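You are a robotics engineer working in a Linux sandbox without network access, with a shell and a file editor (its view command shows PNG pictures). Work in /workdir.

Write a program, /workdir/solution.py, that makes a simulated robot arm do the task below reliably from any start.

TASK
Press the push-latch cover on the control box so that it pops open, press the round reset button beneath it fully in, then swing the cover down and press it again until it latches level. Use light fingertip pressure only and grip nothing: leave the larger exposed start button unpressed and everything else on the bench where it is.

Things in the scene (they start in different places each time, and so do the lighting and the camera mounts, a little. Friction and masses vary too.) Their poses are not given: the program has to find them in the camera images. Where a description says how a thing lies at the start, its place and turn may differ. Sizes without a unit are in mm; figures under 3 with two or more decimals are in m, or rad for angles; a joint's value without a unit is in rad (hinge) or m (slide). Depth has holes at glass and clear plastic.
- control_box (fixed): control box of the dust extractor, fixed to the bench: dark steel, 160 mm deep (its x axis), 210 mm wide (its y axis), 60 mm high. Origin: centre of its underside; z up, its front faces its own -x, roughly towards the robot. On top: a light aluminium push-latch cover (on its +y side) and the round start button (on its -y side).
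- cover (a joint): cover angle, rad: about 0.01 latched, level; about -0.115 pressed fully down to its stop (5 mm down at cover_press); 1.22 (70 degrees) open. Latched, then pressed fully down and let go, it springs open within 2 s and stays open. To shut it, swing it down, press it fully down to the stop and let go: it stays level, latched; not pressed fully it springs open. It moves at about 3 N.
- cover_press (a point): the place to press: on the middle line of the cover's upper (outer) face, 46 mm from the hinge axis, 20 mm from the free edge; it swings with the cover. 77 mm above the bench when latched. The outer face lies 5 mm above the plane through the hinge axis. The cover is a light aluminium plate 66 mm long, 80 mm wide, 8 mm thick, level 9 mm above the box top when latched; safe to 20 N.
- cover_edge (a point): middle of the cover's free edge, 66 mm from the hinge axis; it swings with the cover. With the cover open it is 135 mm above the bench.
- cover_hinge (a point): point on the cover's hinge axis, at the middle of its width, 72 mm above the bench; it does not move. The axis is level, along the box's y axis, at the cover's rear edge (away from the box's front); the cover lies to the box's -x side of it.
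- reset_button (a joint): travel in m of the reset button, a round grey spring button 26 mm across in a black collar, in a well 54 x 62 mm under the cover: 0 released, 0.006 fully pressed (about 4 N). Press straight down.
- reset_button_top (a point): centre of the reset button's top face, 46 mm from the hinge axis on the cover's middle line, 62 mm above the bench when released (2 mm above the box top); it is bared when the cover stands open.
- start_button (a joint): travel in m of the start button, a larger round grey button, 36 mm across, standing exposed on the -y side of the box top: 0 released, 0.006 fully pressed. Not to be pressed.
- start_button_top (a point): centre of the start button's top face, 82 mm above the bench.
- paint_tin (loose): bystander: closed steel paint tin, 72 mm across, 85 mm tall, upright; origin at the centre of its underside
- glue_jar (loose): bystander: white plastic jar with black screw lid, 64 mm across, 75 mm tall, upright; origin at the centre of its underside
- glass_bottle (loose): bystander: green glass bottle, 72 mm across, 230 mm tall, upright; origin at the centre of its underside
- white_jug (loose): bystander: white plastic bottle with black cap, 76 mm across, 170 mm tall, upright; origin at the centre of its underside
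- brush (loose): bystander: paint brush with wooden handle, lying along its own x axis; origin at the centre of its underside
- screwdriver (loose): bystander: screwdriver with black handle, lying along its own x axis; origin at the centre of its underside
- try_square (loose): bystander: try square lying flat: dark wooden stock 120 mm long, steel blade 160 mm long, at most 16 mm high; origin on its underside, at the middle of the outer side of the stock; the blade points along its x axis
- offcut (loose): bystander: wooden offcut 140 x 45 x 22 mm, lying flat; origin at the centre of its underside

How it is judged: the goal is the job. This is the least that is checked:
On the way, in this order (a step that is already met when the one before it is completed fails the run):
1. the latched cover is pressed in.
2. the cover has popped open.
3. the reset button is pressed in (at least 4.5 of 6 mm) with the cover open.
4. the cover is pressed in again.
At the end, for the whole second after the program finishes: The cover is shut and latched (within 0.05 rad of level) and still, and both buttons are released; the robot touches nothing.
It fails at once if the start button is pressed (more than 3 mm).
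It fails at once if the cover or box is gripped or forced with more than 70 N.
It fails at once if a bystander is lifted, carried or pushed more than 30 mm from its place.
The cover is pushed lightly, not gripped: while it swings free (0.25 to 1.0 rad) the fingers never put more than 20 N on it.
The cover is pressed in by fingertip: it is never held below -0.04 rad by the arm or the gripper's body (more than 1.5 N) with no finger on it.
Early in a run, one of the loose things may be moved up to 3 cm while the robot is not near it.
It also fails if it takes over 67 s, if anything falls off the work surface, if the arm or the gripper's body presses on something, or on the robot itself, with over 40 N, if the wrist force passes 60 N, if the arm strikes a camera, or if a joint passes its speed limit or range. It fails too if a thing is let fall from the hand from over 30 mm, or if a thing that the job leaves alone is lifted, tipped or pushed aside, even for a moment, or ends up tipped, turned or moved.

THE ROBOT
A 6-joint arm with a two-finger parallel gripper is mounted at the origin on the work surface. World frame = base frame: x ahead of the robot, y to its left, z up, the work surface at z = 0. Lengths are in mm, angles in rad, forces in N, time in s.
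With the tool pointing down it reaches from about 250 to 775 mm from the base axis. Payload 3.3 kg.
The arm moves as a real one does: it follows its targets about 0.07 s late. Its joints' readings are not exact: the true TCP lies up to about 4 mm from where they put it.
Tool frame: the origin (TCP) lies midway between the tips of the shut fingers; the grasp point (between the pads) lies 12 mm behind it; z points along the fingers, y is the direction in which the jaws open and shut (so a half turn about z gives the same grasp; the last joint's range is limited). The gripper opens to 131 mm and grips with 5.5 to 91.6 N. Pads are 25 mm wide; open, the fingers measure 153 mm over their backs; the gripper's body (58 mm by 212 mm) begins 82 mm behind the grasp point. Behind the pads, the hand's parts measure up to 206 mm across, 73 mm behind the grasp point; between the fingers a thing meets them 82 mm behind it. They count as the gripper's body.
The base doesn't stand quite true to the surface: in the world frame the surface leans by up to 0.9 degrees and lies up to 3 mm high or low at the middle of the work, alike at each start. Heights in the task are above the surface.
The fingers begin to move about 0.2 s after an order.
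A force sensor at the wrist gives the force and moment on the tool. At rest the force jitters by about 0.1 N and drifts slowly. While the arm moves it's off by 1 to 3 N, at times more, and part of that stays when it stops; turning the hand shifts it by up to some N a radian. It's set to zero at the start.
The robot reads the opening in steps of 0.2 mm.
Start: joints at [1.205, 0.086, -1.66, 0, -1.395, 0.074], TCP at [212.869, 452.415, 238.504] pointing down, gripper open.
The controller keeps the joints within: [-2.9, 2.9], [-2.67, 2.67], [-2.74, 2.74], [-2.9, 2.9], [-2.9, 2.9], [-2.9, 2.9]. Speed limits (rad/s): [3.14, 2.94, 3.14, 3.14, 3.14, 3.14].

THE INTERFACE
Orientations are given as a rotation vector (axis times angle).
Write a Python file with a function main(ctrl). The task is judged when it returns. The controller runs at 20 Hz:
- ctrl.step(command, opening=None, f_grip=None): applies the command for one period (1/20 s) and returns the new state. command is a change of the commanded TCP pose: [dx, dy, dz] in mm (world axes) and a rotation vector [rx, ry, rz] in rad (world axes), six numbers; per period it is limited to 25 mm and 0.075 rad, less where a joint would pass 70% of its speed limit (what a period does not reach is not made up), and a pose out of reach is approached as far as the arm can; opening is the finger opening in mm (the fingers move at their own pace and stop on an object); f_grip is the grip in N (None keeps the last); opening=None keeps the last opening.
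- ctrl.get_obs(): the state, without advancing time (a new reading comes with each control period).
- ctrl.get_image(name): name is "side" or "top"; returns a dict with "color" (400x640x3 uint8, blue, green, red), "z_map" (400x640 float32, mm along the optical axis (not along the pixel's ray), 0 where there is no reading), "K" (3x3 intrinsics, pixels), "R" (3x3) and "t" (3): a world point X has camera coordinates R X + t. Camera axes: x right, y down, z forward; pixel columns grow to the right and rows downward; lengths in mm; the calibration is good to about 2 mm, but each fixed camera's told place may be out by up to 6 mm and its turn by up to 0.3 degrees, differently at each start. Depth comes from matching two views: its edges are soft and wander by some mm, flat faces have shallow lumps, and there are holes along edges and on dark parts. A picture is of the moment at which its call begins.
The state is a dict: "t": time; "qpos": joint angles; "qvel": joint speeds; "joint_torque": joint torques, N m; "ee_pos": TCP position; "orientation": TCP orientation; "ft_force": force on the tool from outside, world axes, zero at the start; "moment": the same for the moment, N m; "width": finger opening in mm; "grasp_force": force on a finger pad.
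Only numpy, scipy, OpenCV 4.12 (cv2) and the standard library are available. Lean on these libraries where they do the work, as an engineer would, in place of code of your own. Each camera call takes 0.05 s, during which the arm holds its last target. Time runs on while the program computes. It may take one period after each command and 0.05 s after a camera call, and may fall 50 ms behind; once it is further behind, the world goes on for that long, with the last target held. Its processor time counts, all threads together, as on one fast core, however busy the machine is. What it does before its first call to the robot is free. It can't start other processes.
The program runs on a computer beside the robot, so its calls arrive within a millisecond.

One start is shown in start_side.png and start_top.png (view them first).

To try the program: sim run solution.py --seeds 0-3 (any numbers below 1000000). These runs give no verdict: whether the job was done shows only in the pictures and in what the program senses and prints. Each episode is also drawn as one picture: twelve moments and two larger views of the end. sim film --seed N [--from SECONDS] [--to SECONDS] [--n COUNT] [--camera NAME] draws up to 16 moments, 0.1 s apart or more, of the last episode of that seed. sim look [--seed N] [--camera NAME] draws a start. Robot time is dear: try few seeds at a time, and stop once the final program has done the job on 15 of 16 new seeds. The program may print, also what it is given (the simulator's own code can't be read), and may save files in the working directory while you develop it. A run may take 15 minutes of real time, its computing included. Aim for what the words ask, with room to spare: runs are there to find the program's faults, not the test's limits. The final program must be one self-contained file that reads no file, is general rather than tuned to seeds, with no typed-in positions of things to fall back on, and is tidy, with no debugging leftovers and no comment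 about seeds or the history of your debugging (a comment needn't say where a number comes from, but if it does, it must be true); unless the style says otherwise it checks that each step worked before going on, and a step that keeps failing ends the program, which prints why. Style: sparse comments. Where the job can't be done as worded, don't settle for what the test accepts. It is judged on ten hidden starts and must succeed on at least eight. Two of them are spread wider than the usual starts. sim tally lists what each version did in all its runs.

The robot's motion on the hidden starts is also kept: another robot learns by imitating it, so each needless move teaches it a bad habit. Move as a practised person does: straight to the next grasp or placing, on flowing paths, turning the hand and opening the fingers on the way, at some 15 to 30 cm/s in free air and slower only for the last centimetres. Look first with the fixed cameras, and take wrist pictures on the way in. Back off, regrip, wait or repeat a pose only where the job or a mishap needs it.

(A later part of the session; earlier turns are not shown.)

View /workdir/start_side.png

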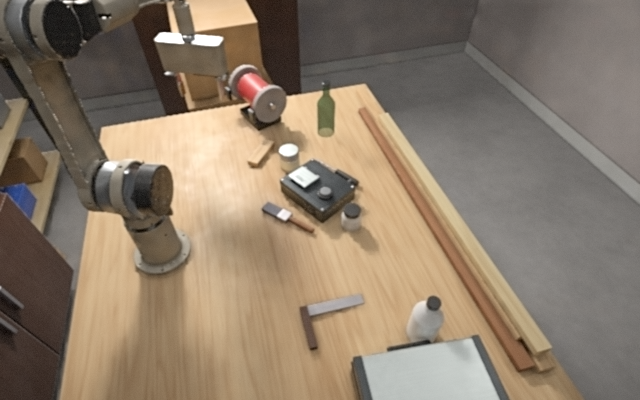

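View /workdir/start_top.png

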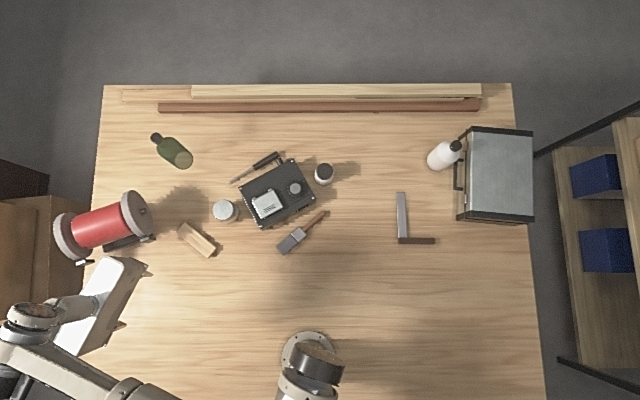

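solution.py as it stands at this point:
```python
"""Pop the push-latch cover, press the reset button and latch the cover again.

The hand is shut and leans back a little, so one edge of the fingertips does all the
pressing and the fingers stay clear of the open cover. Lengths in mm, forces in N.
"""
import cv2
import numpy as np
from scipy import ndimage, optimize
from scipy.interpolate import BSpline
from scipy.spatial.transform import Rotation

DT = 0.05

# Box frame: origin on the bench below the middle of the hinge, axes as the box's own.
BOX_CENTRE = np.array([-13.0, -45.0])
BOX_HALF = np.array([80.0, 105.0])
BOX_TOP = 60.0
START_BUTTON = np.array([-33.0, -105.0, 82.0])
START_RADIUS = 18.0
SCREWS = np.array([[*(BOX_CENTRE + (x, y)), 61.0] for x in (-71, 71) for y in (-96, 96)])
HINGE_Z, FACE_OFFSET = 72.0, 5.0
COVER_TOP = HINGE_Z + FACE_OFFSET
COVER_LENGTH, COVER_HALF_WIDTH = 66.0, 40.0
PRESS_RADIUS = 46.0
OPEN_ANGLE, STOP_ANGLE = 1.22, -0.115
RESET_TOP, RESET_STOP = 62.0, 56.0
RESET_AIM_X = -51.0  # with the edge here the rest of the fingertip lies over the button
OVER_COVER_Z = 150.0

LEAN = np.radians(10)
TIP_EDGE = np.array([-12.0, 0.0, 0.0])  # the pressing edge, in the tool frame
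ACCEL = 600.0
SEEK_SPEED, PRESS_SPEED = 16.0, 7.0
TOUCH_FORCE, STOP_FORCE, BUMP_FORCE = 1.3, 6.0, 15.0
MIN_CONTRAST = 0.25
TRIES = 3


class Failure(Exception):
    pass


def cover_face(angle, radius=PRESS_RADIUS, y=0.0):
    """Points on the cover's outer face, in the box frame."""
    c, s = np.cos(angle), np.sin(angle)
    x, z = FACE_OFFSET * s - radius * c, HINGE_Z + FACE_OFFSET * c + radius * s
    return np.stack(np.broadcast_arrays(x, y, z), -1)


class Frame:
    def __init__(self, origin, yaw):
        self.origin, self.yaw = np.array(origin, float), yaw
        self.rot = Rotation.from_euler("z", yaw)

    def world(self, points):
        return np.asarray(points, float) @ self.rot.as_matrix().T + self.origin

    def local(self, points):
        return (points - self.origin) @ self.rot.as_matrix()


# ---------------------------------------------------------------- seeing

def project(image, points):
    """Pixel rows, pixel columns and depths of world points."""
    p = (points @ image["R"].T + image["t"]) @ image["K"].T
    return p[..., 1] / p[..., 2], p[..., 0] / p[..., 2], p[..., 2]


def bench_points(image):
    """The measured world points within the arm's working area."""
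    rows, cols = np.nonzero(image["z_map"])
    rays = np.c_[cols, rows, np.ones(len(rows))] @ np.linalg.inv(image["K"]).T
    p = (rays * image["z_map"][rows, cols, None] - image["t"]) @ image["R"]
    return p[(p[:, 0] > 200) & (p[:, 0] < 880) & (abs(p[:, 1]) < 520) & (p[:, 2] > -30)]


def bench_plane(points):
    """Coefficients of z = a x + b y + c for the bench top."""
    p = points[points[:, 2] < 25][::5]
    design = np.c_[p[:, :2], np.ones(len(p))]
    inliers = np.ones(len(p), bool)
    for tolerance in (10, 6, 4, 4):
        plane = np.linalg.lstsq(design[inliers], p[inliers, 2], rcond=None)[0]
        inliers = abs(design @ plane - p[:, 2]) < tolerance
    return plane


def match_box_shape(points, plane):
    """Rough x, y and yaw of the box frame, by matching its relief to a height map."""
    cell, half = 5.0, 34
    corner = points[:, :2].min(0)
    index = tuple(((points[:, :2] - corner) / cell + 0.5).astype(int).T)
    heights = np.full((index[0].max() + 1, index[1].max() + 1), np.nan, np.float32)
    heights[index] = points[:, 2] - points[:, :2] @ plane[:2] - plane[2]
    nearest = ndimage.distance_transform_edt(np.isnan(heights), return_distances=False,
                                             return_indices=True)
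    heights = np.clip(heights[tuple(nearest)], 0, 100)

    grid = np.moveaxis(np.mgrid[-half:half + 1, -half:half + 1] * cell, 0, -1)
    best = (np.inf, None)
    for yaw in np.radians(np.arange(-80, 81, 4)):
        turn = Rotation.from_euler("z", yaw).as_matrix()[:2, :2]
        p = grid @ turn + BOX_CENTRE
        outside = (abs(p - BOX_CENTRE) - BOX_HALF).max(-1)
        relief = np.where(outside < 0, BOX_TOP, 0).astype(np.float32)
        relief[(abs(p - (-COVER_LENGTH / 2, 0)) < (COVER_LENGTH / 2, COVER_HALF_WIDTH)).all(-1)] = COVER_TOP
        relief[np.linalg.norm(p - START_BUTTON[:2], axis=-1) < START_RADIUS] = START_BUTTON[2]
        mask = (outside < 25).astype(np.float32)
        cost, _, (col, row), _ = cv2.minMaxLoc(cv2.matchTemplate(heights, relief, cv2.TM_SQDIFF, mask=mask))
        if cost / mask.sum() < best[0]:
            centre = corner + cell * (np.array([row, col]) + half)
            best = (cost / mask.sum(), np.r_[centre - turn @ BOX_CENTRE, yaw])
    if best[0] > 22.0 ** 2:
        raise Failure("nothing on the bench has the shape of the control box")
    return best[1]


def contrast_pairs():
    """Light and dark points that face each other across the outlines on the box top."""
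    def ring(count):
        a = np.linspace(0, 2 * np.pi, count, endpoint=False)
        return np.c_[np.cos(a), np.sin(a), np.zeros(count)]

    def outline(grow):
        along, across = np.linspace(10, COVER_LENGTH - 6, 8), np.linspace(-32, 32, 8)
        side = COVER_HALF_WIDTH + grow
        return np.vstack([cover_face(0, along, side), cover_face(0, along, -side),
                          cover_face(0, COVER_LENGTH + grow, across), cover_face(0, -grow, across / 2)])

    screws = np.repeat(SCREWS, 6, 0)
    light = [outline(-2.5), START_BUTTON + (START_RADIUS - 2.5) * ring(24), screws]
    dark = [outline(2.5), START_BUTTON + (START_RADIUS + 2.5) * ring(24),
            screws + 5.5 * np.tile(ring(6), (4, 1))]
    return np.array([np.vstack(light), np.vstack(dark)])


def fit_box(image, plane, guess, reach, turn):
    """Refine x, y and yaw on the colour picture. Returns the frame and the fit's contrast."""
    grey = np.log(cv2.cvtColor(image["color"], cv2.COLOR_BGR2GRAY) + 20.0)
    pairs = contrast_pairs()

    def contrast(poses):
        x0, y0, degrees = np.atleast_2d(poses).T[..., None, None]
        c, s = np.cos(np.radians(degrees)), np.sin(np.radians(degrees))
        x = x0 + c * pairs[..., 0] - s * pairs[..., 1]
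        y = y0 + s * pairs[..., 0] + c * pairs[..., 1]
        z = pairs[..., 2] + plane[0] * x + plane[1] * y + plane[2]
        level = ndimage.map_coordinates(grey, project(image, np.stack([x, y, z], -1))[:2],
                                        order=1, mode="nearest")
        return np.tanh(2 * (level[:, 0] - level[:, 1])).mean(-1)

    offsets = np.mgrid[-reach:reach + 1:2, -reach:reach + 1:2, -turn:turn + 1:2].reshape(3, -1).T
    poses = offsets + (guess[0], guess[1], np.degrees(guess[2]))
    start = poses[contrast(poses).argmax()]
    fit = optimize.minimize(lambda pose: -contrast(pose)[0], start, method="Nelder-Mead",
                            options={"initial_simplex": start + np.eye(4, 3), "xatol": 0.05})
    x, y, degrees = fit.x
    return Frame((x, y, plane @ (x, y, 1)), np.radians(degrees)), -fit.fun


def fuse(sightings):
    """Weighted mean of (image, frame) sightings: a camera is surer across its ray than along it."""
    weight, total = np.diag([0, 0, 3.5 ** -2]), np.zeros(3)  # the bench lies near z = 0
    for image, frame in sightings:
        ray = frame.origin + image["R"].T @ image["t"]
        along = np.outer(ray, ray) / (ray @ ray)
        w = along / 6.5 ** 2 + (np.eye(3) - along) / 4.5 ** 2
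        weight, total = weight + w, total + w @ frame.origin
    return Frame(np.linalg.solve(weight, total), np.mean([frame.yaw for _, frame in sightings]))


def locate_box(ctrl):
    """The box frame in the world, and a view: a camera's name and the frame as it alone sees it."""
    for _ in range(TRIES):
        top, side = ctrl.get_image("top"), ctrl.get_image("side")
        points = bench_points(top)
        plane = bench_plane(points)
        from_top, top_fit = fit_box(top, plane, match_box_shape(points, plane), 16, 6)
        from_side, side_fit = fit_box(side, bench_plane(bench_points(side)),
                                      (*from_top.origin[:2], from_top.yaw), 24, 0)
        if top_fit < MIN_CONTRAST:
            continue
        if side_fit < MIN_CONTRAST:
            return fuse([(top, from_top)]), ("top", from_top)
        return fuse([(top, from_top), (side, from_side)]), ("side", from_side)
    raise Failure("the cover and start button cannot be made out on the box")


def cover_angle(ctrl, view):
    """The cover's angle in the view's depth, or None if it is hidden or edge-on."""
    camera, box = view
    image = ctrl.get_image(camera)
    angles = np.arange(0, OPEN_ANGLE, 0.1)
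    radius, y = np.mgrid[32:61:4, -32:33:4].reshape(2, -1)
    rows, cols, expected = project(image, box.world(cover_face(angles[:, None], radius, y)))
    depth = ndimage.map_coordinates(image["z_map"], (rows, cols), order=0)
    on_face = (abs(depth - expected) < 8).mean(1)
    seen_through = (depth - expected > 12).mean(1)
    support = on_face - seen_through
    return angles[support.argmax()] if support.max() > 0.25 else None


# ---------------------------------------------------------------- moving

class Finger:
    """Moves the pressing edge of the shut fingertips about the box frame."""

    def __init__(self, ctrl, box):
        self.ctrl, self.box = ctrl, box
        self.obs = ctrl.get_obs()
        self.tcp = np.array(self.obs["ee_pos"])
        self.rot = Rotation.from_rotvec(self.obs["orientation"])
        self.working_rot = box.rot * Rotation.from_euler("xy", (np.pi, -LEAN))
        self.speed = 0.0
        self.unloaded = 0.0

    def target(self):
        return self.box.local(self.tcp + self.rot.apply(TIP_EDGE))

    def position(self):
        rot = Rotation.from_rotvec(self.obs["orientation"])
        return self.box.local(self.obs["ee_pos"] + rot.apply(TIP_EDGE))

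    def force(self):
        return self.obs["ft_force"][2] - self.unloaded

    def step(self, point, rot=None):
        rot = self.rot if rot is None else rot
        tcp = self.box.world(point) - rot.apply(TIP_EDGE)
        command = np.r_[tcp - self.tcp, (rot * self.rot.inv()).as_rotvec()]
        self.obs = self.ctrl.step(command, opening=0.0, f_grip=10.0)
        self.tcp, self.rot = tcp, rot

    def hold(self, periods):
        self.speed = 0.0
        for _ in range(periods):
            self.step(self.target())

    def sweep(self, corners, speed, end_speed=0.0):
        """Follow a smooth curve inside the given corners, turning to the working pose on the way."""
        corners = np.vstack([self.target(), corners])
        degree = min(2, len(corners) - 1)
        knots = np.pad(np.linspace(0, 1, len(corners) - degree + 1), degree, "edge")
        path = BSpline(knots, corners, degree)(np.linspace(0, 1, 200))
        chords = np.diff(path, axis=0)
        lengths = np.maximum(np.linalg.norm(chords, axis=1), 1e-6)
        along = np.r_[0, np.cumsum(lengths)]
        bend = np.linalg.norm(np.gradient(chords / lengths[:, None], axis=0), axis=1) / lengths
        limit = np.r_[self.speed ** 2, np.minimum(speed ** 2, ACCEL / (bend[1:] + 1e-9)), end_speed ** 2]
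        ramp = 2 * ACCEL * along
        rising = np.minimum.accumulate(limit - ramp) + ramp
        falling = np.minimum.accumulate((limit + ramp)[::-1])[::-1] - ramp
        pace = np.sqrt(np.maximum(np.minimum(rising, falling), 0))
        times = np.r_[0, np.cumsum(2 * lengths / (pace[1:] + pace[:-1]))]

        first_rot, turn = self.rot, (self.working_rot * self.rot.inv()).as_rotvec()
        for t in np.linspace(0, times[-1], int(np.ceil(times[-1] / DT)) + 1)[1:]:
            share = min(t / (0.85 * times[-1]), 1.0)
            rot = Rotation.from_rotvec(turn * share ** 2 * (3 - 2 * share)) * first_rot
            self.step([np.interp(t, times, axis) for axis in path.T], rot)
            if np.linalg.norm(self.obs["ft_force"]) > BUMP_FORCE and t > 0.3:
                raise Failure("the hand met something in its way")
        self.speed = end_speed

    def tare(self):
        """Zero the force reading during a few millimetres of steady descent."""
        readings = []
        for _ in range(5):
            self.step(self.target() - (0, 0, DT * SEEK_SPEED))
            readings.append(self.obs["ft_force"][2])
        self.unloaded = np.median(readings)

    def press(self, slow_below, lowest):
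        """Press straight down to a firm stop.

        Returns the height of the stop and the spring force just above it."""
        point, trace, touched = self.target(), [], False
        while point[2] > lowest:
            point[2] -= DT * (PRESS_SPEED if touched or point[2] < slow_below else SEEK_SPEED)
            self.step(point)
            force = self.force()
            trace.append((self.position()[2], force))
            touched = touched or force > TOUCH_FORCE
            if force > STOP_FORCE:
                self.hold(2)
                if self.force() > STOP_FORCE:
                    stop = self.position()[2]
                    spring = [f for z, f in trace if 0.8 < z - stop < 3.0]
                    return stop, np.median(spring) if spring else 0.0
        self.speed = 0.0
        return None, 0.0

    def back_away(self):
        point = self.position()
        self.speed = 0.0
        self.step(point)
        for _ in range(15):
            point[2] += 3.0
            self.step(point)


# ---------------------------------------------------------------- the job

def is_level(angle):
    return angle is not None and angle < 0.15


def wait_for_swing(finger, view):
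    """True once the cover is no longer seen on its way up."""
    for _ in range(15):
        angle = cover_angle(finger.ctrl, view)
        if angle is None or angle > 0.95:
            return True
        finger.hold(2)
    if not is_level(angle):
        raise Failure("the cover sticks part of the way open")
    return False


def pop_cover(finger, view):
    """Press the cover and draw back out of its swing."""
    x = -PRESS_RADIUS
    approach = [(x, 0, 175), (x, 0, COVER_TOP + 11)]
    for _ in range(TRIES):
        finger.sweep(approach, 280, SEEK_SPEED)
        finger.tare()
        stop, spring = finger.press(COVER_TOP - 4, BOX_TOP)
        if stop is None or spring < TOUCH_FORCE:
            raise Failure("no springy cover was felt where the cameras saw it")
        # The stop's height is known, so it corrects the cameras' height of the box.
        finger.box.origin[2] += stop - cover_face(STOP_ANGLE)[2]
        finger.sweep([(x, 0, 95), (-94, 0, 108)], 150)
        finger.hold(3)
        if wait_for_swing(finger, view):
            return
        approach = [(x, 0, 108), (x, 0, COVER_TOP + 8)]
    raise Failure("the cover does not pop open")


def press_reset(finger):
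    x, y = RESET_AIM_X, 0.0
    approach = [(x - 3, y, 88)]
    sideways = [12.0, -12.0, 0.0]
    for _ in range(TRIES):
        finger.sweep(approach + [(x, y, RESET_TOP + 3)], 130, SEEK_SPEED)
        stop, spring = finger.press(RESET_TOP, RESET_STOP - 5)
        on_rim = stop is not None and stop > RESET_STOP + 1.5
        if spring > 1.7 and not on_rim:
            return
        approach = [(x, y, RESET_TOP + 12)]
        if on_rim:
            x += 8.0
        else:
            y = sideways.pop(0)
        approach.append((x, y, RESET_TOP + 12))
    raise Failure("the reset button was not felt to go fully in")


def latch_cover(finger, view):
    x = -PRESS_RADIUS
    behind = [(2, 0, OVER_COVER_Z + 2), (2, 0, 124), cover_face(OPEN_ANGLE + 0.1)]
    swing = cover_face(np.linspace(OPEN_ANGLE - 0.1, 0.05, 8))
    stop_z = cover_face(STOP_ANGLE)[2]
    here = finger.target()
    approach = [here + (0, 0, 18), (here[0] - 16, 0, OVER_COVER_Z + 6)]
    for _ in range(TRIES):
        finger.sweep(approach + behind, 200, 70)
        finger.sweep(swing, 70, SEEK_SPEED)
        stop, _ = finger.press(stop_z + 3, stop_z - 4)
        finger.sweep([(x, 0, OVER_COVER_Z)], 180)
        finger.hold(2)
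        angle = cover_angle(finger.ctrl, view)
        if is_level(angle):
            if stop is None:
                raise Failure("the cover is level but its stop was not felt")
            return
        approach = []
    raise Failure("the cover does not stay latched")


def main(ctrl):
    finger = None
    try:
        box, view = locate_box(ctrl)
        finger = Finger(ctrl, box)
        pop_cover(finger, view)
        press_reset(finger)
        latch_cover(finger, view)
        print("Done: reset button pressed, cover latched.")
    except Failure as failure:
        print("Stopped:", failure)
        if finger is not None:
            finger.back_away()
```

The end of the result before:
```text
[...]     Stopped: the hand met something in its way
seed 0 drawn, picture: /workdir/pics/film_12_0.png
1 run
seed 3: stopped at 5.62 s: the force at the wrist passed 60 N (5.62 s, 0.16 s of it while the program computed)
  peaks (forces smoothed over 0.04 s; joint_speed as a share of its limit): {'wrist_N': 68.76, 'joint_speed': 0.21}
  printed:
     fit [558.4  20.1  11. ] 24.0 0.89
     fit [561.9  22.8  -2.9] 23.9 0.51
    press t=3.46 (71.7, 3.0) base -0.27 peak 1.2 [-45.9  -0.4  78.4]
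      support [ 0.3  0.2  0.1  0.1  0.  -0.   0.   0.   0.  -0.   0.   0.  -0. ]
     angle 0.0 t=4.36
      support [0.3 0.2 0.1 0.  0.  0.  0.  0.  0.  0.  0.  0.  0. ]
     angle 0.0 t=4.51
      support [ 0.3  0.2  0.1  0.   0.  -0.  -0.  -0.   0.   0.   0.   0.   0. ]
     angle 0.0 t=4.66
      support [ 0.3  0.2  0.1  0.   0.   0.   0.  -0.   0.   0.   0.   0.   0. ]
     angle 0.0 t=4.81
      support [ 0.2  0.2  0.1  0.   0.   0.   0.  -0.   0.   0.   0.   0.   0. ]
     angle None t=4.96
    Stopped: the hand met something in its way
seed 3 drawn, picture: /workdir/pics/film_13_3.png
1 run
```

```bash
cd /workdir; python3 - <<'E'
s=open('solution.py').read()
def rep(a,b):
    global s
    assert a in s,a
    s=s.replace(a,b)
rep('''    return angles[support.argmax()] if support.max() > 0.25 else None
''','''    angle = angles[support.argmax()]
    # A level cover faces the camera, so a small part of it is proof enough.
    return angle if support.max() > (0.1 if is_level(angle) else 0.3) else None
''')
rep('''def is_level(angle):
    return angle is not None and angle < 0.15


''','')
rep('def cover_angle(','''def is_level(angle):
    return angle is not None and angle < 0.15


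def cover_angle(''')
rep('[(x, 0, 95), (-94, 0, 108)], 150','[(x, 0, 100), (-82, 0, 126)], 170')
rep('[(x, 0, 108), (x, 0, COVER','[(x, 0, 100), (x, 0, COVER')
a=s.index('def press_reset');b=s.index('def latch_cover')
s=s[:a]+'''def press_reset(finger):
    """A full press feels the button's spring and then a stop below the rim of the well."""
    approach = [(RESET_AIM_X - 5, 0, 90)]
    for dx, y in RESET_SEARCH:
        x = RESET_AIM_X + dx
        if not approach:
            approach = [(*finger.target()[:2], RESET_TOP + 12), (x, y, RESET_TOP + 12)]
        finger.sweep(approach + [(x, y, RESET_TOP + 3)], 150, SEEK_SPEED)
        stop, spring = finger.press(RESET_TOP, RESET_STOP - 5)
        if spring > 1.7 and stop < RESET_STOP + 1.5:
            return
        approach = []
    raise Failure("the reset button was not felt to go fully in")


'''+s[b:]
rep('RESET_AIM_X = -51.0','RESET_AIM_X = -52.0')
rep('OVER_COVER_Z = 150','RESET_SEARCH = [(0, 0), (0, -12), (0, 12), (8, 0)]\nOVER_COVER_Z = 150')
rep('(here[0] - 16, 0,','(RESET_AIM_X - 16, 0,')
open('solution.py','w').write(s)
E
mk(){ cat solution.py tail.py | sed "s/    support = on_face - seen_through/&\n    print('  support',support.round(1))/" > $1; cat >> $1 <<E
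_lb=locate_box
def locate_box(c):
    b,v=_lb(c);b.origin=b.world([$2]);return b,v
E
}
tail -7 i3.py > w.txt; mk i2.py "10,20,-4"; mk i3.py "0,0,0"; cat w.txt >> i3.py
sim run i2.py --seeds 0; sim run i3.py --seeds 3 | grep -v support | uniq -w 12;  sim run i3.py --seeds 1 | uniq -w 12 | awk '!/support|angle/ || n++<4 || n>28'
```

```text
seed 0: ran (15.21 s, 0.16 s of it while the program computed)
  peaks (forces smoothed over 0.04 s; joint_speed as a share of its limit): {'wrist_N': 13.07, 'joint_speed': 0.21}
  printed:
     fit [578.3  -3.2   7.1] -30.6 0.9
     fit [572.5  -2.9  -1.7] -30.1 0.48
    press t=3.81 (np.float64(77.83253976172938), np.float64(2.4369599118907592)) base 0.67 peak 11.8 [-45.9   0.2  77.8]
      support [-0.3 -0.3 -0.3 -0.2 -0.2 -0.   0.1  0.2  0.6  0.8  0.2 -0.5 -0.8]
     angle 0.9 t=4.71
      support [-0.5 -0.5 -0.5 -0.4 -0.4 -0.2 -0.2 -0.   0.1  0.3  0.8  0.4 -0.4]
     angle 1.0 t=4.86
    press t=7.31 (None, 0.0) base 0.67 peak 2.7 [-51.9  -0.   51.9]
    press t=9.41 (np.float64(54.70618456242136), np.float64(2.9236161086417507)) base 0.67 peak 11.9 [-51.9 -11.7  54.7]
    press t=13.01 (np.float64(71.69293170548363), np.float64(2.7041554079201444)) base 0.67 peak 11.7 [-45.9   0.6  71.7]
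      support [ 1.   0.7 -0.1 -0.7 -0.9 -0.9 -0.9 -0.9 -0.9 -0.9 -0.9 -0.9 -0.9]
     angle 0.0 t=13.91
    Done: reset button pressed, cover latched.
seed 0 drawn, picture: /workdir/pics/film_14_0.png
1 run
seed 3: stopped at 13.71 s: the program stopped with an error, or used up its computing time (13.71 s, 0.16 s of it while the program computed)
  peaks (forces smoothed over 0.04 s; joint_speed as a share of its limit): {'wrist_N': 12.39, 'joint_speed': 0.21}
  printed:
    Traceback (most recent call last):
      File "/workdir/i3.py", line 410, in main
        _main(ctrl);np.save('log_%d.npy'%key[0],np.array(log))
        ~~~~~^^^^^^
      File "/workdir/i3.py", line 389, in main
        latch_cover(finger, view)
        ~~~~~~~~~~~^^^^^^^^^^^^^^
      File "/workdir/i3.py", line 370, in latch_cover
        stop, _ = finger.press(stop_z + 3, stop_z - 4)
                  ~~~~~~~~~~~~^^^^^^^^^^^^^^^^^^^^^^^^
      File "/workdir/i3.py", line 404, in press
        n=len(log);r=_p(s,*a);print('press t=%.2f'%s.obs['t'],r,'base %.2f peak %.1f'%(s.unloaded,max(l[-1] for l in log[n:])),s.position().round(1));return r
                                                                                                  ~~~^^^^^^^^^^^^^^^^^^^^^^^^
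    ValueError: max() iterable argument is empty
     fit [558.4  20.1  11. ] 24.0 0.89
     fit [561.9  22.8  -2.9] 23.9 0.51
    press t=3.46 (71.7, 3.0) base -0.27 peak 1.2 [-45.9  -0.4  78.4]
     angle 0.0 t=4.36
    press t=8.41 (np.float64(72.58598328762265), np.float64(2.670947847058096)) base -0.54 peak 11.8 [-45.7  -0.2  72.6]
     angle None t=9.31
    press t=11.36 (np.float64(55.71310594121685), np.float64(3.5906804743683263)) base -0.54 peak 11.2 [-50.9  -0.3  55.7]
seed 3 drawn, picture: /workdir/pics/film_15_3.png
1 run
seed 1: stopped at 6.64 s: the force at the wrist passed 60 N (6.64 s, 0.16 s of it while the program computed)
  peaks (forces smoothed over 0.04 s; joint_speed as a share of its limit): {'wrist_N': 73.75, 'joint_speed': 0.17}
  printed:
     fit [615.8 243.4   1.6] 14.3 0.79
     fit [620.8 226.8   1.7] 14.1 0.46
    press t=3.16 (71.7, 3.0) base -0.18 peak 2.1 [-45.8  -0.2  78.3]
      support [ 0.8  0.1 -0.9 -0.9 -0.9 -0.8 -0.8 -0.7 -0.6 -0.6 -0.5 -0.6 -0.5]
     angle 0.0 t=4.06
      support [ 0.7 -0.4 -1.  -0.9 -0.9 -0.8 -0.8 -0.7 -0.7 -0.6 -0.6 -0.7 -0.7]
     angle 0.0 t=4.21
    Stopped: the hand met something in its way
seed 1 drawn, picture: /workdir/pics/film_16_1.png
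1 run
```

```bash
cd /workdir; ls -lt log_*|head -3; python3 -c "
import numpy as np
np.set_printoptions(suppress=True,precision=1,linewidth=150)
L=np.load('log_615.npy')
for i,l in enumerate(L):
  if l[0]>2.6:print('%.2f'%l[0],l[1:4],l[4:7],l[7:])
"; sim film --seed 1 --from 3.0 --to 6.6 --n 8 --camera side
```

```text
-rw-r--r-- 1 agent agent 21728 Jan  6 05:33 log_578.npy
-rw-r--r-- 1 agent agent 21328 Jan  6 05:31 log_603.npy
-rw-r--r-- 1 agent agent 18208 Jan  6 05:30 log_558.npy
2.61 [-46.    0.   83.8] [-44.3  -0.2  87.7] [-1.4  0.4  0.2]
2.66 [-46.   0.  83.] [-44.5  -0.1  86.7] [-1.4  0.   0.2]
2.71 [-46.    0.   82.2] [-44.8  -0.2  85.5] [-1.5 -0.2  0.2]
2.76 [-46.    0.   81.4] [-45.1  -0.2  84.3] [-1.7  0.   0.2]
2.81 [-46.    0.   80.6] [-45.3  -0.2  83. ] [-1.4  0.1  0.1]
2.86 [-46.    0.   79.8] [-45.4  -0.2  81.9] [-1.3  0.3 -0.6]
2.91 [-46.   0.  79.] [-45.5  -0.3  80.9] [-1.7 -0.   0.5]
2.96 [-46.    0.   78.2] [-45.6  -0.2  80.1] [-2.8  0.2  2.1]
3.01 [-46.    0.   77.8] [-45.6  -0.2  79.3] [-2.6  0.4  2.1]
3.06 [-46.    0.   77.5] [-45.7  -0.2  78.6] [-2.3  0.2  2.1]
3.11 [-46.    0.   77.1] [-45.7  -0.2  78.2] [-2.5  0.4  1.9]
3.16 [-46.    0.   76.8] [-45.7  -0.2  77.8] [-2.5  0.3  2. ]
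3.21 [-46.    0.   76.5] [-45.8  -0.2  77.5] [-2.3  0.4  1.7]
3.26 [-46.    0.   76.1] [-45.8  -0.2  77.1] [-2.5  0.5  2.2]
3.31 [-46.    0.   75.8] [-45.8  -0.2  76.7] [-2.7  0.7  2. ]
3.36 [-46.    0.   75.4] [-45.8  -0.2  76.4] [-3.1  0.7  2.1]
3.41 [-46.    0.   75.1] [-45.8  -0.2  76. ] [-2.7  0.3  2.3]
3.46 [-46.    0.   74.7] [-45.8  -0.2  75.6] [-2.9  0.2  2.3]
3.51 [-46.    0.   74.4] [-45.8  -0.2  75.2] [-3.   0.7  2.1]
3.56 [-46.   0.  74.] [-45.8  -0.2  75. ] [-4.4  0.4  7.6]
3.61 [-46.   0.  74.] [-45.8  -0.2  74.9] [-5.3  0.6  9.6]
3.66 [-46.   0.  74.] [-45.8  -0.2  74.9] [-5.5  0.4  9.5]
3.71 [-46.    0.   71.5] [-45.8  -0.2  71.7] [-5.2  0.6  9.4]
3.76 [-46.2   0.   73.6] [-45.8  -0.2  71.7] [-5.5  0.3  9.4]
3.81 [-46.9   0.   77.1] [-45.8  -0.2  71.7] [-5.2  0.6  8. ]
3.86 [-48.8  -0.   81.8] [-46.1  -0.3  72.6] [ 0.3  0.7 -0.6]
3.91 [-52.4  -0.   87. ] [-47.7  -0.6  75.7] [-0.7  0.3 -1.1]
3.96 [-57.7   0.   91.9] [-50.7  -0.7  80.7] [-0.9  0.2 -1.7]
4.01 [-63.7  -0.   96.1] [-55.   -0.6  86.8] [-0.9  0.7 -0.6]
4.06 [-70.2  -0.   99.5] [-60.2  -0.3  92.5] [-0.3  0.3  0.8]
4.11 [-76.9  -0.  102.4] [-66.3  -0.   97.2] [-0.6  0.1  0.4]
4.16 [-83.   -0.  104.7] [-73.2   0.1 100.7] [-1.3  0.1  0.8]
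4.21 [-87.8   0.  106.2] [-79.8   0.3 103.4] [-1.7 -0.2  0.1]
4.26 [-91.2  -0.  107.2] [-85.5   0.4 105.3] [-2.2 -0.5  0.2]
4.31 [-93.3   0.  107.8] [-89.9   0.5 106.8] [-1.9 -0.3 -0. ]
4.36 [-94.  -0. 108.] [-92.6   0.6 107.7] [-2.   0.1  0.4]
4.41 [-94.  -0. 108.] [-93.7   0.7 108.3] [-2.2  0.1  0.5]
4.46 [-94.  -0. 108.] [-93.9   0.8 108.3] [-1.9  0.  -0.3]
4.51 [-94.  -0. 108.] [-93.8   0.6 108.4] [-1.4  0.  -0.4]
4.61 [-93.4  -0.  107.7] [-94.    0.3 108.4] [-1.5  0.1 -0.3]
4.66 [-91.5  -0.  106.7] [-94.    0.3 108.3] [-1.5 -0.2  0.3]
4.71 [-88.4  -0.  105.1] [-93.6   0.3 107.6] [-2.2 -0.7  0.1]
4.76 [-84.1   0.  102.7] [-91.7   0.8 106.3] [-2.1 -0.5  0.3]
4.81 [-78.9  -0.   99.5] [-88.3   1.4 104.4] [-2.3  0.4  0.7]
4.86 [-73.7  -0.   96. ] [-83.2   1.9 101.6] [-1.8  0.6  0.5]
4.91 [-68.7   0.   92.2] [-77.1   2.2  98. ] [-1.3  0.2  0.1]
4.96 [-64.  -0.  88.] [-71.6   2.1  93.7] [-1.9 -0.2  0. ]
5.01 [-59.7  -0.   83.4] [-66.8   2.   89.2] [-1.5  0.3  0.3]
5.06 [-56.   -0.   78.3] [-62.5   1.9  84.4] [-1.7  0.3  0.3]
5.11 [-53.3  -0.   73.3] [-58.4   1.8  79.4] [-0.8  0.1  0.1]
5.16 [-51.9  -0.   69.3] [-55.    1.6  74.3] [-0.8 -0.4 -0.3]
5.21 [-51.2  -0.   66.5] [-53.1   1.3  69.5] [-0.5  0.1 -0.8]
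5.26 [-51.  -0.  65.] [-52.3   0.9  65.9] [-1.3  0.4 -2. ]
5.31 [-51.   -0.   64.2] [-51.7   0.7  64.3] [-1.6  0.1 -1. ]
5.36 [-51.   -0.   63.4] [-50.9   0.6  64.2] [-1.5 -0.1 -0. ]
5.41 [-51.   -0.   62.6] [-50.3   0.6  64.3] [-1.6 -0.2 -0.2]
5.46 [-51.   -0.   61.8] [-49.7   0.7  64.4] [-1.4  0.  -0.1]
5.51 [-51.   -0.   61.4] [-49.1   0.7  64.4] [-1.3  0.  -0.1]
5.56 [-51.   -0.   61.1] [-48.7   0.7  64.5] [-1.   0.   0.1]
5.61 [-51.   -0.   60.7] [-48.8   0.6  64.1] [-1.4  0.2  0.1]
5.66 [-51.   -0.   60.4] [-49.2   0.5  63.5] [-1.5  0.2 -0. ]
5.71 [-51.  -0.  60.] [-49.6   0.4  62.6] [-1.6  0.1 -0.5]
5.76 [-51.   -0.   59.7] [-49.8   0.3  61.9] [-0.7  0.6  0.8]
5.81 [-51.   -0.   59.3] [-49.8   0.3  61.3] [-0.8  0.4  1.2]
5.86 [-51.  -0.  59.] [-49.8   0.3  60.9] [-0.2  0.4  1.3]
5.91 [-51.   -0.   58.6] [-49.8   0.4  60.4] [-0.1  0.8  1.6]
5.96 [-51.   -0.   58.3] [-49.9   0.4  60. ] [0.3 0.8 1.9]
6.01 [-51.   -0.   57.9] [-49.9   0.3  59.6] [0.5 0.8 2.1]
6.06 [-51.   -0.   57.6] [-50.    0.3  59.1] [0.9 0.6 2.3]
6.11 [-51.   -0.   57.2] [-50.    0.3  58.7] [1.1 1.1 2.5]
6.16 [-51.   -0.   56.9] [-50.    0.3  58.3] [1.6 0.8 2.5]
6.21 [-51.   -0.   56.5] [-50.1   0.3  58. ] [1.5 1.  3. ]
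6.26 [-51.   -0.   56.2] [-50.1   0.3  57.6] [1.6 1.2 2.9]
6.31 [-51.   -0.   55.8] [-50.2   0.3  57.2] [2.  0.9 3.3]
6.36 [-51.   -0.   55.5] [-50.2   0.3  56.8] [2.2 1.2 3.2]
6.41 [-51.   -0.   55.1] [-50.2   0.3  56.4] [2.1 1.  3.6]
6.46 [-51.   -0.   54.8] [-50.3   0.3  56.1] [2.1 1.3 4.5]
6.51 [-51.   -0.   54.4] [-50.2   0.3  55.9] [1.2 1.  9.2]
6.56 [-51.   -0.   54.4] [-50.1   0.3  55.8] [ 0.4  0.8 10.8]
6.61 [-51.   -0.   54.4] [-50.1   0.3  55.8] [ 0.2  1.1 10.8]
6.66 [-51.   -0.   55.2] [-50.1   0.3  55.8] [ 0.   1.1 10.7]
6.71 [-51.    0.   57.4] [-50.1   0.3  55.8] [ 0.1  1.2 10.8]
6.76 [-51.2  -0.   61. ] [-50.1   0.3  55.8] [ 0.6  1.2 10. ]
6.81 [-51.6  -0.   66.1] [-50.9   0.2  56.5] [2.5 1.3 1.4]
6.86 [-52.3   0.   72.6] [-53.3  -0.4  58.5] [1.4 1.2 0.5]
6.91 [-53.3  -0.   80.6] [-56.1  -1.2  63.1] [-2.1  0.1 -2. ]
6.96 [-54.7  -0.   89.9] [-57.9  -1.7  70.5] [-2.7  0.8 -1.6]
7.01 [-56.3   0.   99.6] [-58.5  -2.   80.3] [-1.9  0.  -1.1]
7.06 [-58.1  -0.  109.4] [-59.   -2.2  91.1] [-1.2  0.1 -0.4]
7.11 [-59.8  -0.  119.1] [-60.   -2.4 101.8] [-1.2  1.3  0.5]
7.16 [-60.5   0.  128.1] [-61.3  -2.7 112.1] [-1.8  1.2 -0.1]
7.21 [-59.9   0.  135.7] [-62.3  -3.  121.8] [-2.5 -0.  -0.1]
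7.26 [-58.2   0.  141.6] [-62.1  -2.9 130.5] [-2.4 -0.4  0.6]
7.31 [-55.5   0.  146.3] [-60.6  -2.6 137.8] [-2.6 -0.3  1.1]
7.36 [-51.8  -0.  149.8] [-57.7  -1.8 144. ] [-3.  -0.   0.6]
7.41 [-46.9  -0.  152.3] [-53.5  -0.8 149.9] [-2.4 -0.5  1.3]
7.46 [-40.5   0.  153.8] [-48.4   0.1 154.2] [-1.8  0.1  1.8]
7.51 [-32.5   0.  154. ] [-42.4   0.5 156.7] [-2.7 -0.3  1.3]
7.56 [-23.2   0.  153.2] [-35.    0.7 157.6] [-2.7 -0.1  0.5]
7.61 [-14.7   0.  151.7] [-26.4   0.8 157.1] [-2.   0.2  0.2]
7.66 [ -7.9   0.  149.6] [-17.3   0.8 155.5] [-1.8 -0.3  0.9]
7.71 [ -2.9  -0.  146.9] [ -9.3   0.8 152.9] [-0.1 -0.   0.4]
7.76 [  0.2  -0.  143.8] [ -3.5   0.7 149.6] [-0.  -0.7  0.9]
7.81 [  1.7  -0.  140.4] [ -0.6   0.5 145.8] [-0.1  0.5  0.5]
7.86 [  2.    0.  136.2] [  0.    0.1 141.6] [-1.3 -0.1 -0.5]
7.91 [  1.3   0.  130.6] [  1.5   0.3 138.4] [-1.  -0.1  0.6]
7.96 [ -0.6   0.  125. ] [  2.8   0.6 135. ] [0.1 0.6 0.8]
8.01 [ -3.5  -0.  120.6] [  2.    0.5 130.1] [-0.7  0.8  1.6]
8.06 [ -6.6   0.  117.8] [ -1.3  -0.  123.4] [-1.   1.5 -0.1]
8.11 [ -9.9   0.  117. ] [ -6.1  -0.8 117.1] [-1.3  0.3 -1.8]
8.16 [-13.1   0.  116.1] [-10.5  -1.6 113.6] [-2.3  0.4  0.9]
8.21 [-16.4   0.  115.1] [-13.4  -1.9 112.9] [ 1.1  0.7 -2.2]
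8.26 [-19.5  -0.  113.8] [-16.1  -1.8 113.3] [ 0.3 -0.4 -0.8]
8.31 [-22.5  -0.  112.3] [-18.6  -1.5 113.6] [ 0.6 -0.1  0.1]
8.36 [-25.4   0.  110.5] [-21.2  -1.1 113.2] [ 0.9 -0.7 -0.1]
8.41 [-28.2   0.  108.5] [-23.9  -0.9 112.1] [ 1.5 -0.9  0.3]
8.46 [-30.8   0.  106.4] [-26.7  -0.7 110.3] [ 1.1 -1.4  0.5]
8.51 [-33.2   0.  104. ] [-29.5  -0.7 108.1] [ 0.8 -2.   1.2]
8.56 [-35.5   0.  101.5] [-32.2  -0.6 105.6] [ 0.2 -2.1  1.4]
8.61 [-37.6   0.   98.8] [-34.6  -0.5 103. ] [ 0.1 -1.8  1.7]
8.66 [-39.4  -0.   96. ] [-36.9  -0.4 100.2] [-0.5 -2.3  1.8]
8.71 [-41.1  -0.   93. ] [-38.9  -0.2  97.3] [-0.4 -2.7  2.1]
8.76 [-42.5  -0.   89.9] [-40.6  -0.1  94.4] [-0.3 -2.6  2.5]
8.81 [-43.7  -0.   86.8] [-42.1  -0.1  91.3] [-0.5 -2.6  2.1]
8.86 [-44.6  -0.   83.5] [-43.3   0.   88.5] [-1.1 -3.2  3.1]
8.91 [-45.3   0.   80.7] [-44.1   0.   86.1] [-1.7 -3.   2.5]
8.96 [-45.7  -0.   79.3] [-44.7   0.2  84.1] [-1.4 -1.9  1.8]
9.01 [-45.7  -0.   78.5] [-45.1   0.3  82.5] [-1.2 -2.   1.5]
9.06 [-45.7  -0.   78.1] [-45.4   0.4  81.3] [-1.4 -2.1  1.6]
9.11 [-45.7  -0.   77.8] [-45.5   0.4  80.5] [-2.2 -2.   2.2]
9.16 [-45.7  -0.   77.4] [-45.6   0.4  79.7] [-2.6 -1.5  2.3]
9.21 [-45.7  -0.   77.1] [-45.6   0.4  79.1] [-3.2 -1.1  2.4]
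9.26 [-45.7  -0.   76.7] [-45.5   0.5  78.5] [-3.3 -0.6  2.4]
9.31 [-45.7  -0.   76.4] [-45.5   0.5  78. ] [-3.3 -0.4  2.2]
9.36 [-45.7  -0.   76. ] [-45.6   0.5  77.4] [-3.5 -0.6  2.1]
9.41 [-45.7  -0.   75.7] [-45.6   0.5  76.8] [-3.4 -0.2  2.3]
9.46 [-45.7  -0.   75.3] [-45.7   0.5  76.4] [-3.5 -0.4  1.7]
9.51 [-45.7  -0.   75. ] [-45.7   0.5  75.9] [-3.7 -0.3  2.1]
9.56 [-45.7  -0.   74.6] [-45.7   0.5  75.5] [-3.5 -0.2  2.4]
9.61 [-45.7  -0.   74.3] [-45.8   0.5  75.1] [-3.9 -0.1  2.2]
9.66 [-45.7  -0.   73.9] [-45.8   0.5  74.7] [-4.1 -0.3  2.3]
9.71 [-45.7  -0.   73.6] [-45.7   0.5  74.4] [-3.7 -0.1  2.3]
9.76 [-45.7  -0.   73.2] [-45.7   0.5  74.1] [-4.   0.4  2.4]
9.81 [-45.7  -0.   72.9] [-45.6   0.5  73.7] [-3.9  0.2  2.4]
9.86 [-45.7  -0.   72.5] [-45.6   0.5  73.4] [-4.   0.6  2.3]
9.91 [-45.7  -0.   72.2] [-45.6   0.5  73. ] [-4.1  0.5  2.2]
9.96 [-45.7  -0.   71.8] [-45.6   0.5  72.7] [-4.1  0.6  2.3]
10.01 [-45.7  -0.   71.5] [-45.6   0.5  72.3] [-4.   0.8  2.1]
10.06 [-45.7  -0.   71.1] [-45.6   0.5  72. ] [-3.9  0.9  2.2]
10.11 [-45.7  -0.   70.8] [-45.5   0.5  71.8] [-6.1  1.4  8.2]
10.16 [-45.7  -0.   70.8] [-45.5   0.5  71.7] [-6.7  1.3  9.5]
10.21 [-45.7  -0.   70.8] [-45.5   0.5  71.7] [-6.8  1.7  9.7]
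10.26 [-45.7  -0.   71.5] [-45.5   0.5  71.7] [-6.7  1.7  9.4]
10.31 [-45.7  -0.   73.7] [-45.5   0.5  71.7] [-6.9  1.7  9.5]
10.36 [-45.7  -0.   77.4] [-45.5   0.5  71.7] [-6.4  1.7  9.1]
10.41 [-45.7  -0.   82.5] [-46.    0.3  72.2] [-0.4  0.3 -0.3]
10.46 [-45.8  -0.   89. ] [-47.6  -0.1  74.5] [-1.3  0.  -1.7]
10.51 [-45.8  -0.   97.1] [-49.   -0.5  79.8] [-1.6 -0.8 -2.3]
10.56 [-45.8  -0.  106. ] [-48.9  -0.7  88.1] [-2.  -0.6 -2. ]
10.61 [-45.9  -0.  114.8] [-47.7  -0.6  98.2] [-0.8 -0.1 -0.6]
10.66 [-45.9  -0.  123.7] [-46.7  -0.5 108.6] [-1.6  0.   0.3]
10.71 [-45.9  -0.  131.7] [-46.1  -0.6 118.4] [-1.4 -0.2  1. ]
10.76 [-46.    0.  138.3] [-45.8  -0.6 127.3] [-1.8  0.7  0.1]
10.81 [-46.   -0.  143.4] [-45.5  -0.7 134.9] [-1.9  0.7  0.5]
10.86 [-46.   -0.  147.1] [-45.4  -0.8 141.1] [-1.5  0.4  1.1]
10.91 [-46.   -0.  149.3] [-45.3  -0.6 145.7] [-1.1  0.2  1.1]
10.96 [-46.   0. 150.] [-45.3  -0.4 148.6] [-1.2  0.4  1.4]
11.01 [-46.   0. 150.] [-45.3  -0.2 149.9] [-1.5  0.1  0.5]
11.06 [-46.   0. 150.] [-45.6  -0.1 150. ] [-1.7  0.1 -0.5]
picture: /workdir/pics/part_1_1.png
```

```bash
cd /workdir; sed -i "s/print('  support',support.round(1))/print('  support',support.round(1)[:5],'valid %.2f'%(depth[0]>0).mean(),np.percentile((depth-expected)[0],[10,50,90]).round(1))/" i3.py; sim run i3.py --seeds 1
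```

```text
seed 1: stopped at 6.64 s: the force at the wrist passed 60 N (6.64 s, 0.16 s of it while the program computed)
  peaks (forces smoothed over 0.04 s; joint_speed as a share of its limit): {'wrist_N': 73.75, 'joint_speed': 0.17}
  printed:
     fit [615.8 243.4   1.6] 14.3 0.79
     fit [620.8 226.8   1.7] 14.1 0.46
    press t=3.16 (71.7, 3.0) base -0.18 peak 2.1 [-45.8  -0.2  78.3]
      support [ 0.8  0.1 -0.9 -0.9 -0.9] valid 1.00 [-2.   2.1  9.2]
     angle 0.0 t=4.06
      support [ 0.7 -0.4 -1.  -0.9 -0.9] valid 1.00 [ 0.4  5.3 11.2]
     angle 0.0 t=4.21
      support [ 0.6 -0.2 -0.8 -0.9 -0.9] valid 0.99 [-1.8  3.9 12.2]
     angle 0.0 t=4.36
      support [ 0.4 -0.4 -0.9 -0.9 -0.9] valid 1.00 [ 0.5  5.9 15.3]
     angle 0.0 t=4.51
      support [ 0.7  0.1 -0.8 -0.9 -0.9] valid 0.98 [-2.5  2.6 10.3]
     angle 0.0 t=4.66
      support [ 0.3 -0.7 -0.9 -0.9 -0.9] valid 1.00 [ 2.4  8.2 15.8]
     angle 0.0 t=4.81
      support [ 0.8  0.3 -0.6 -0.9 -0.8] valid 1.00 [-3.6  1.4  9.4]
     angle 0.0 t=4.96
      support [ 0.6 -0.5 -0.9 -0.9 -0.8] valid 1.00 [ 1.7  6.  12.5]
     angle 0.0 t=5.11
      support [ 0.5 -0.6 -1.  -0.9 -0.9] valid 1.00 [ 2.5  7.  12.8]
     angle 0.0 t=5.26
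      support [ 0.9  0.1 -0.9 -0.9 -0.9] valid 1.00 [-2.3  2.2  8.1]
     angle 0.0 t=5.41
      support [ 0.8 -0.2 -0.9 -0.9 -0.9] valid 0.99 [-1.5  4.4 10.7]
     angle 0.0 t=5.56
      support [ 0.7 -0.  -0.9 -0.9 -0.8] valid 1.00 [-2.   2.9 11.2]
     angle 0.0 t=5.71
      support [ 0.7 -0.2 -0.9 -0.9 -0.9] valid 1.00 [ 0.3  4.9 11.3]
     angle 0.0 t=5.86
      support [-0.  -0.8 -1.  -0.9 -0.9] valid 1.00 [ 3.6  9.9 20.5]
     angle None t=6.01
    Stopped: the hand met something in its way
seed 1 drawn, picture: /workdir/pics/film_17_1.png
1 run
```

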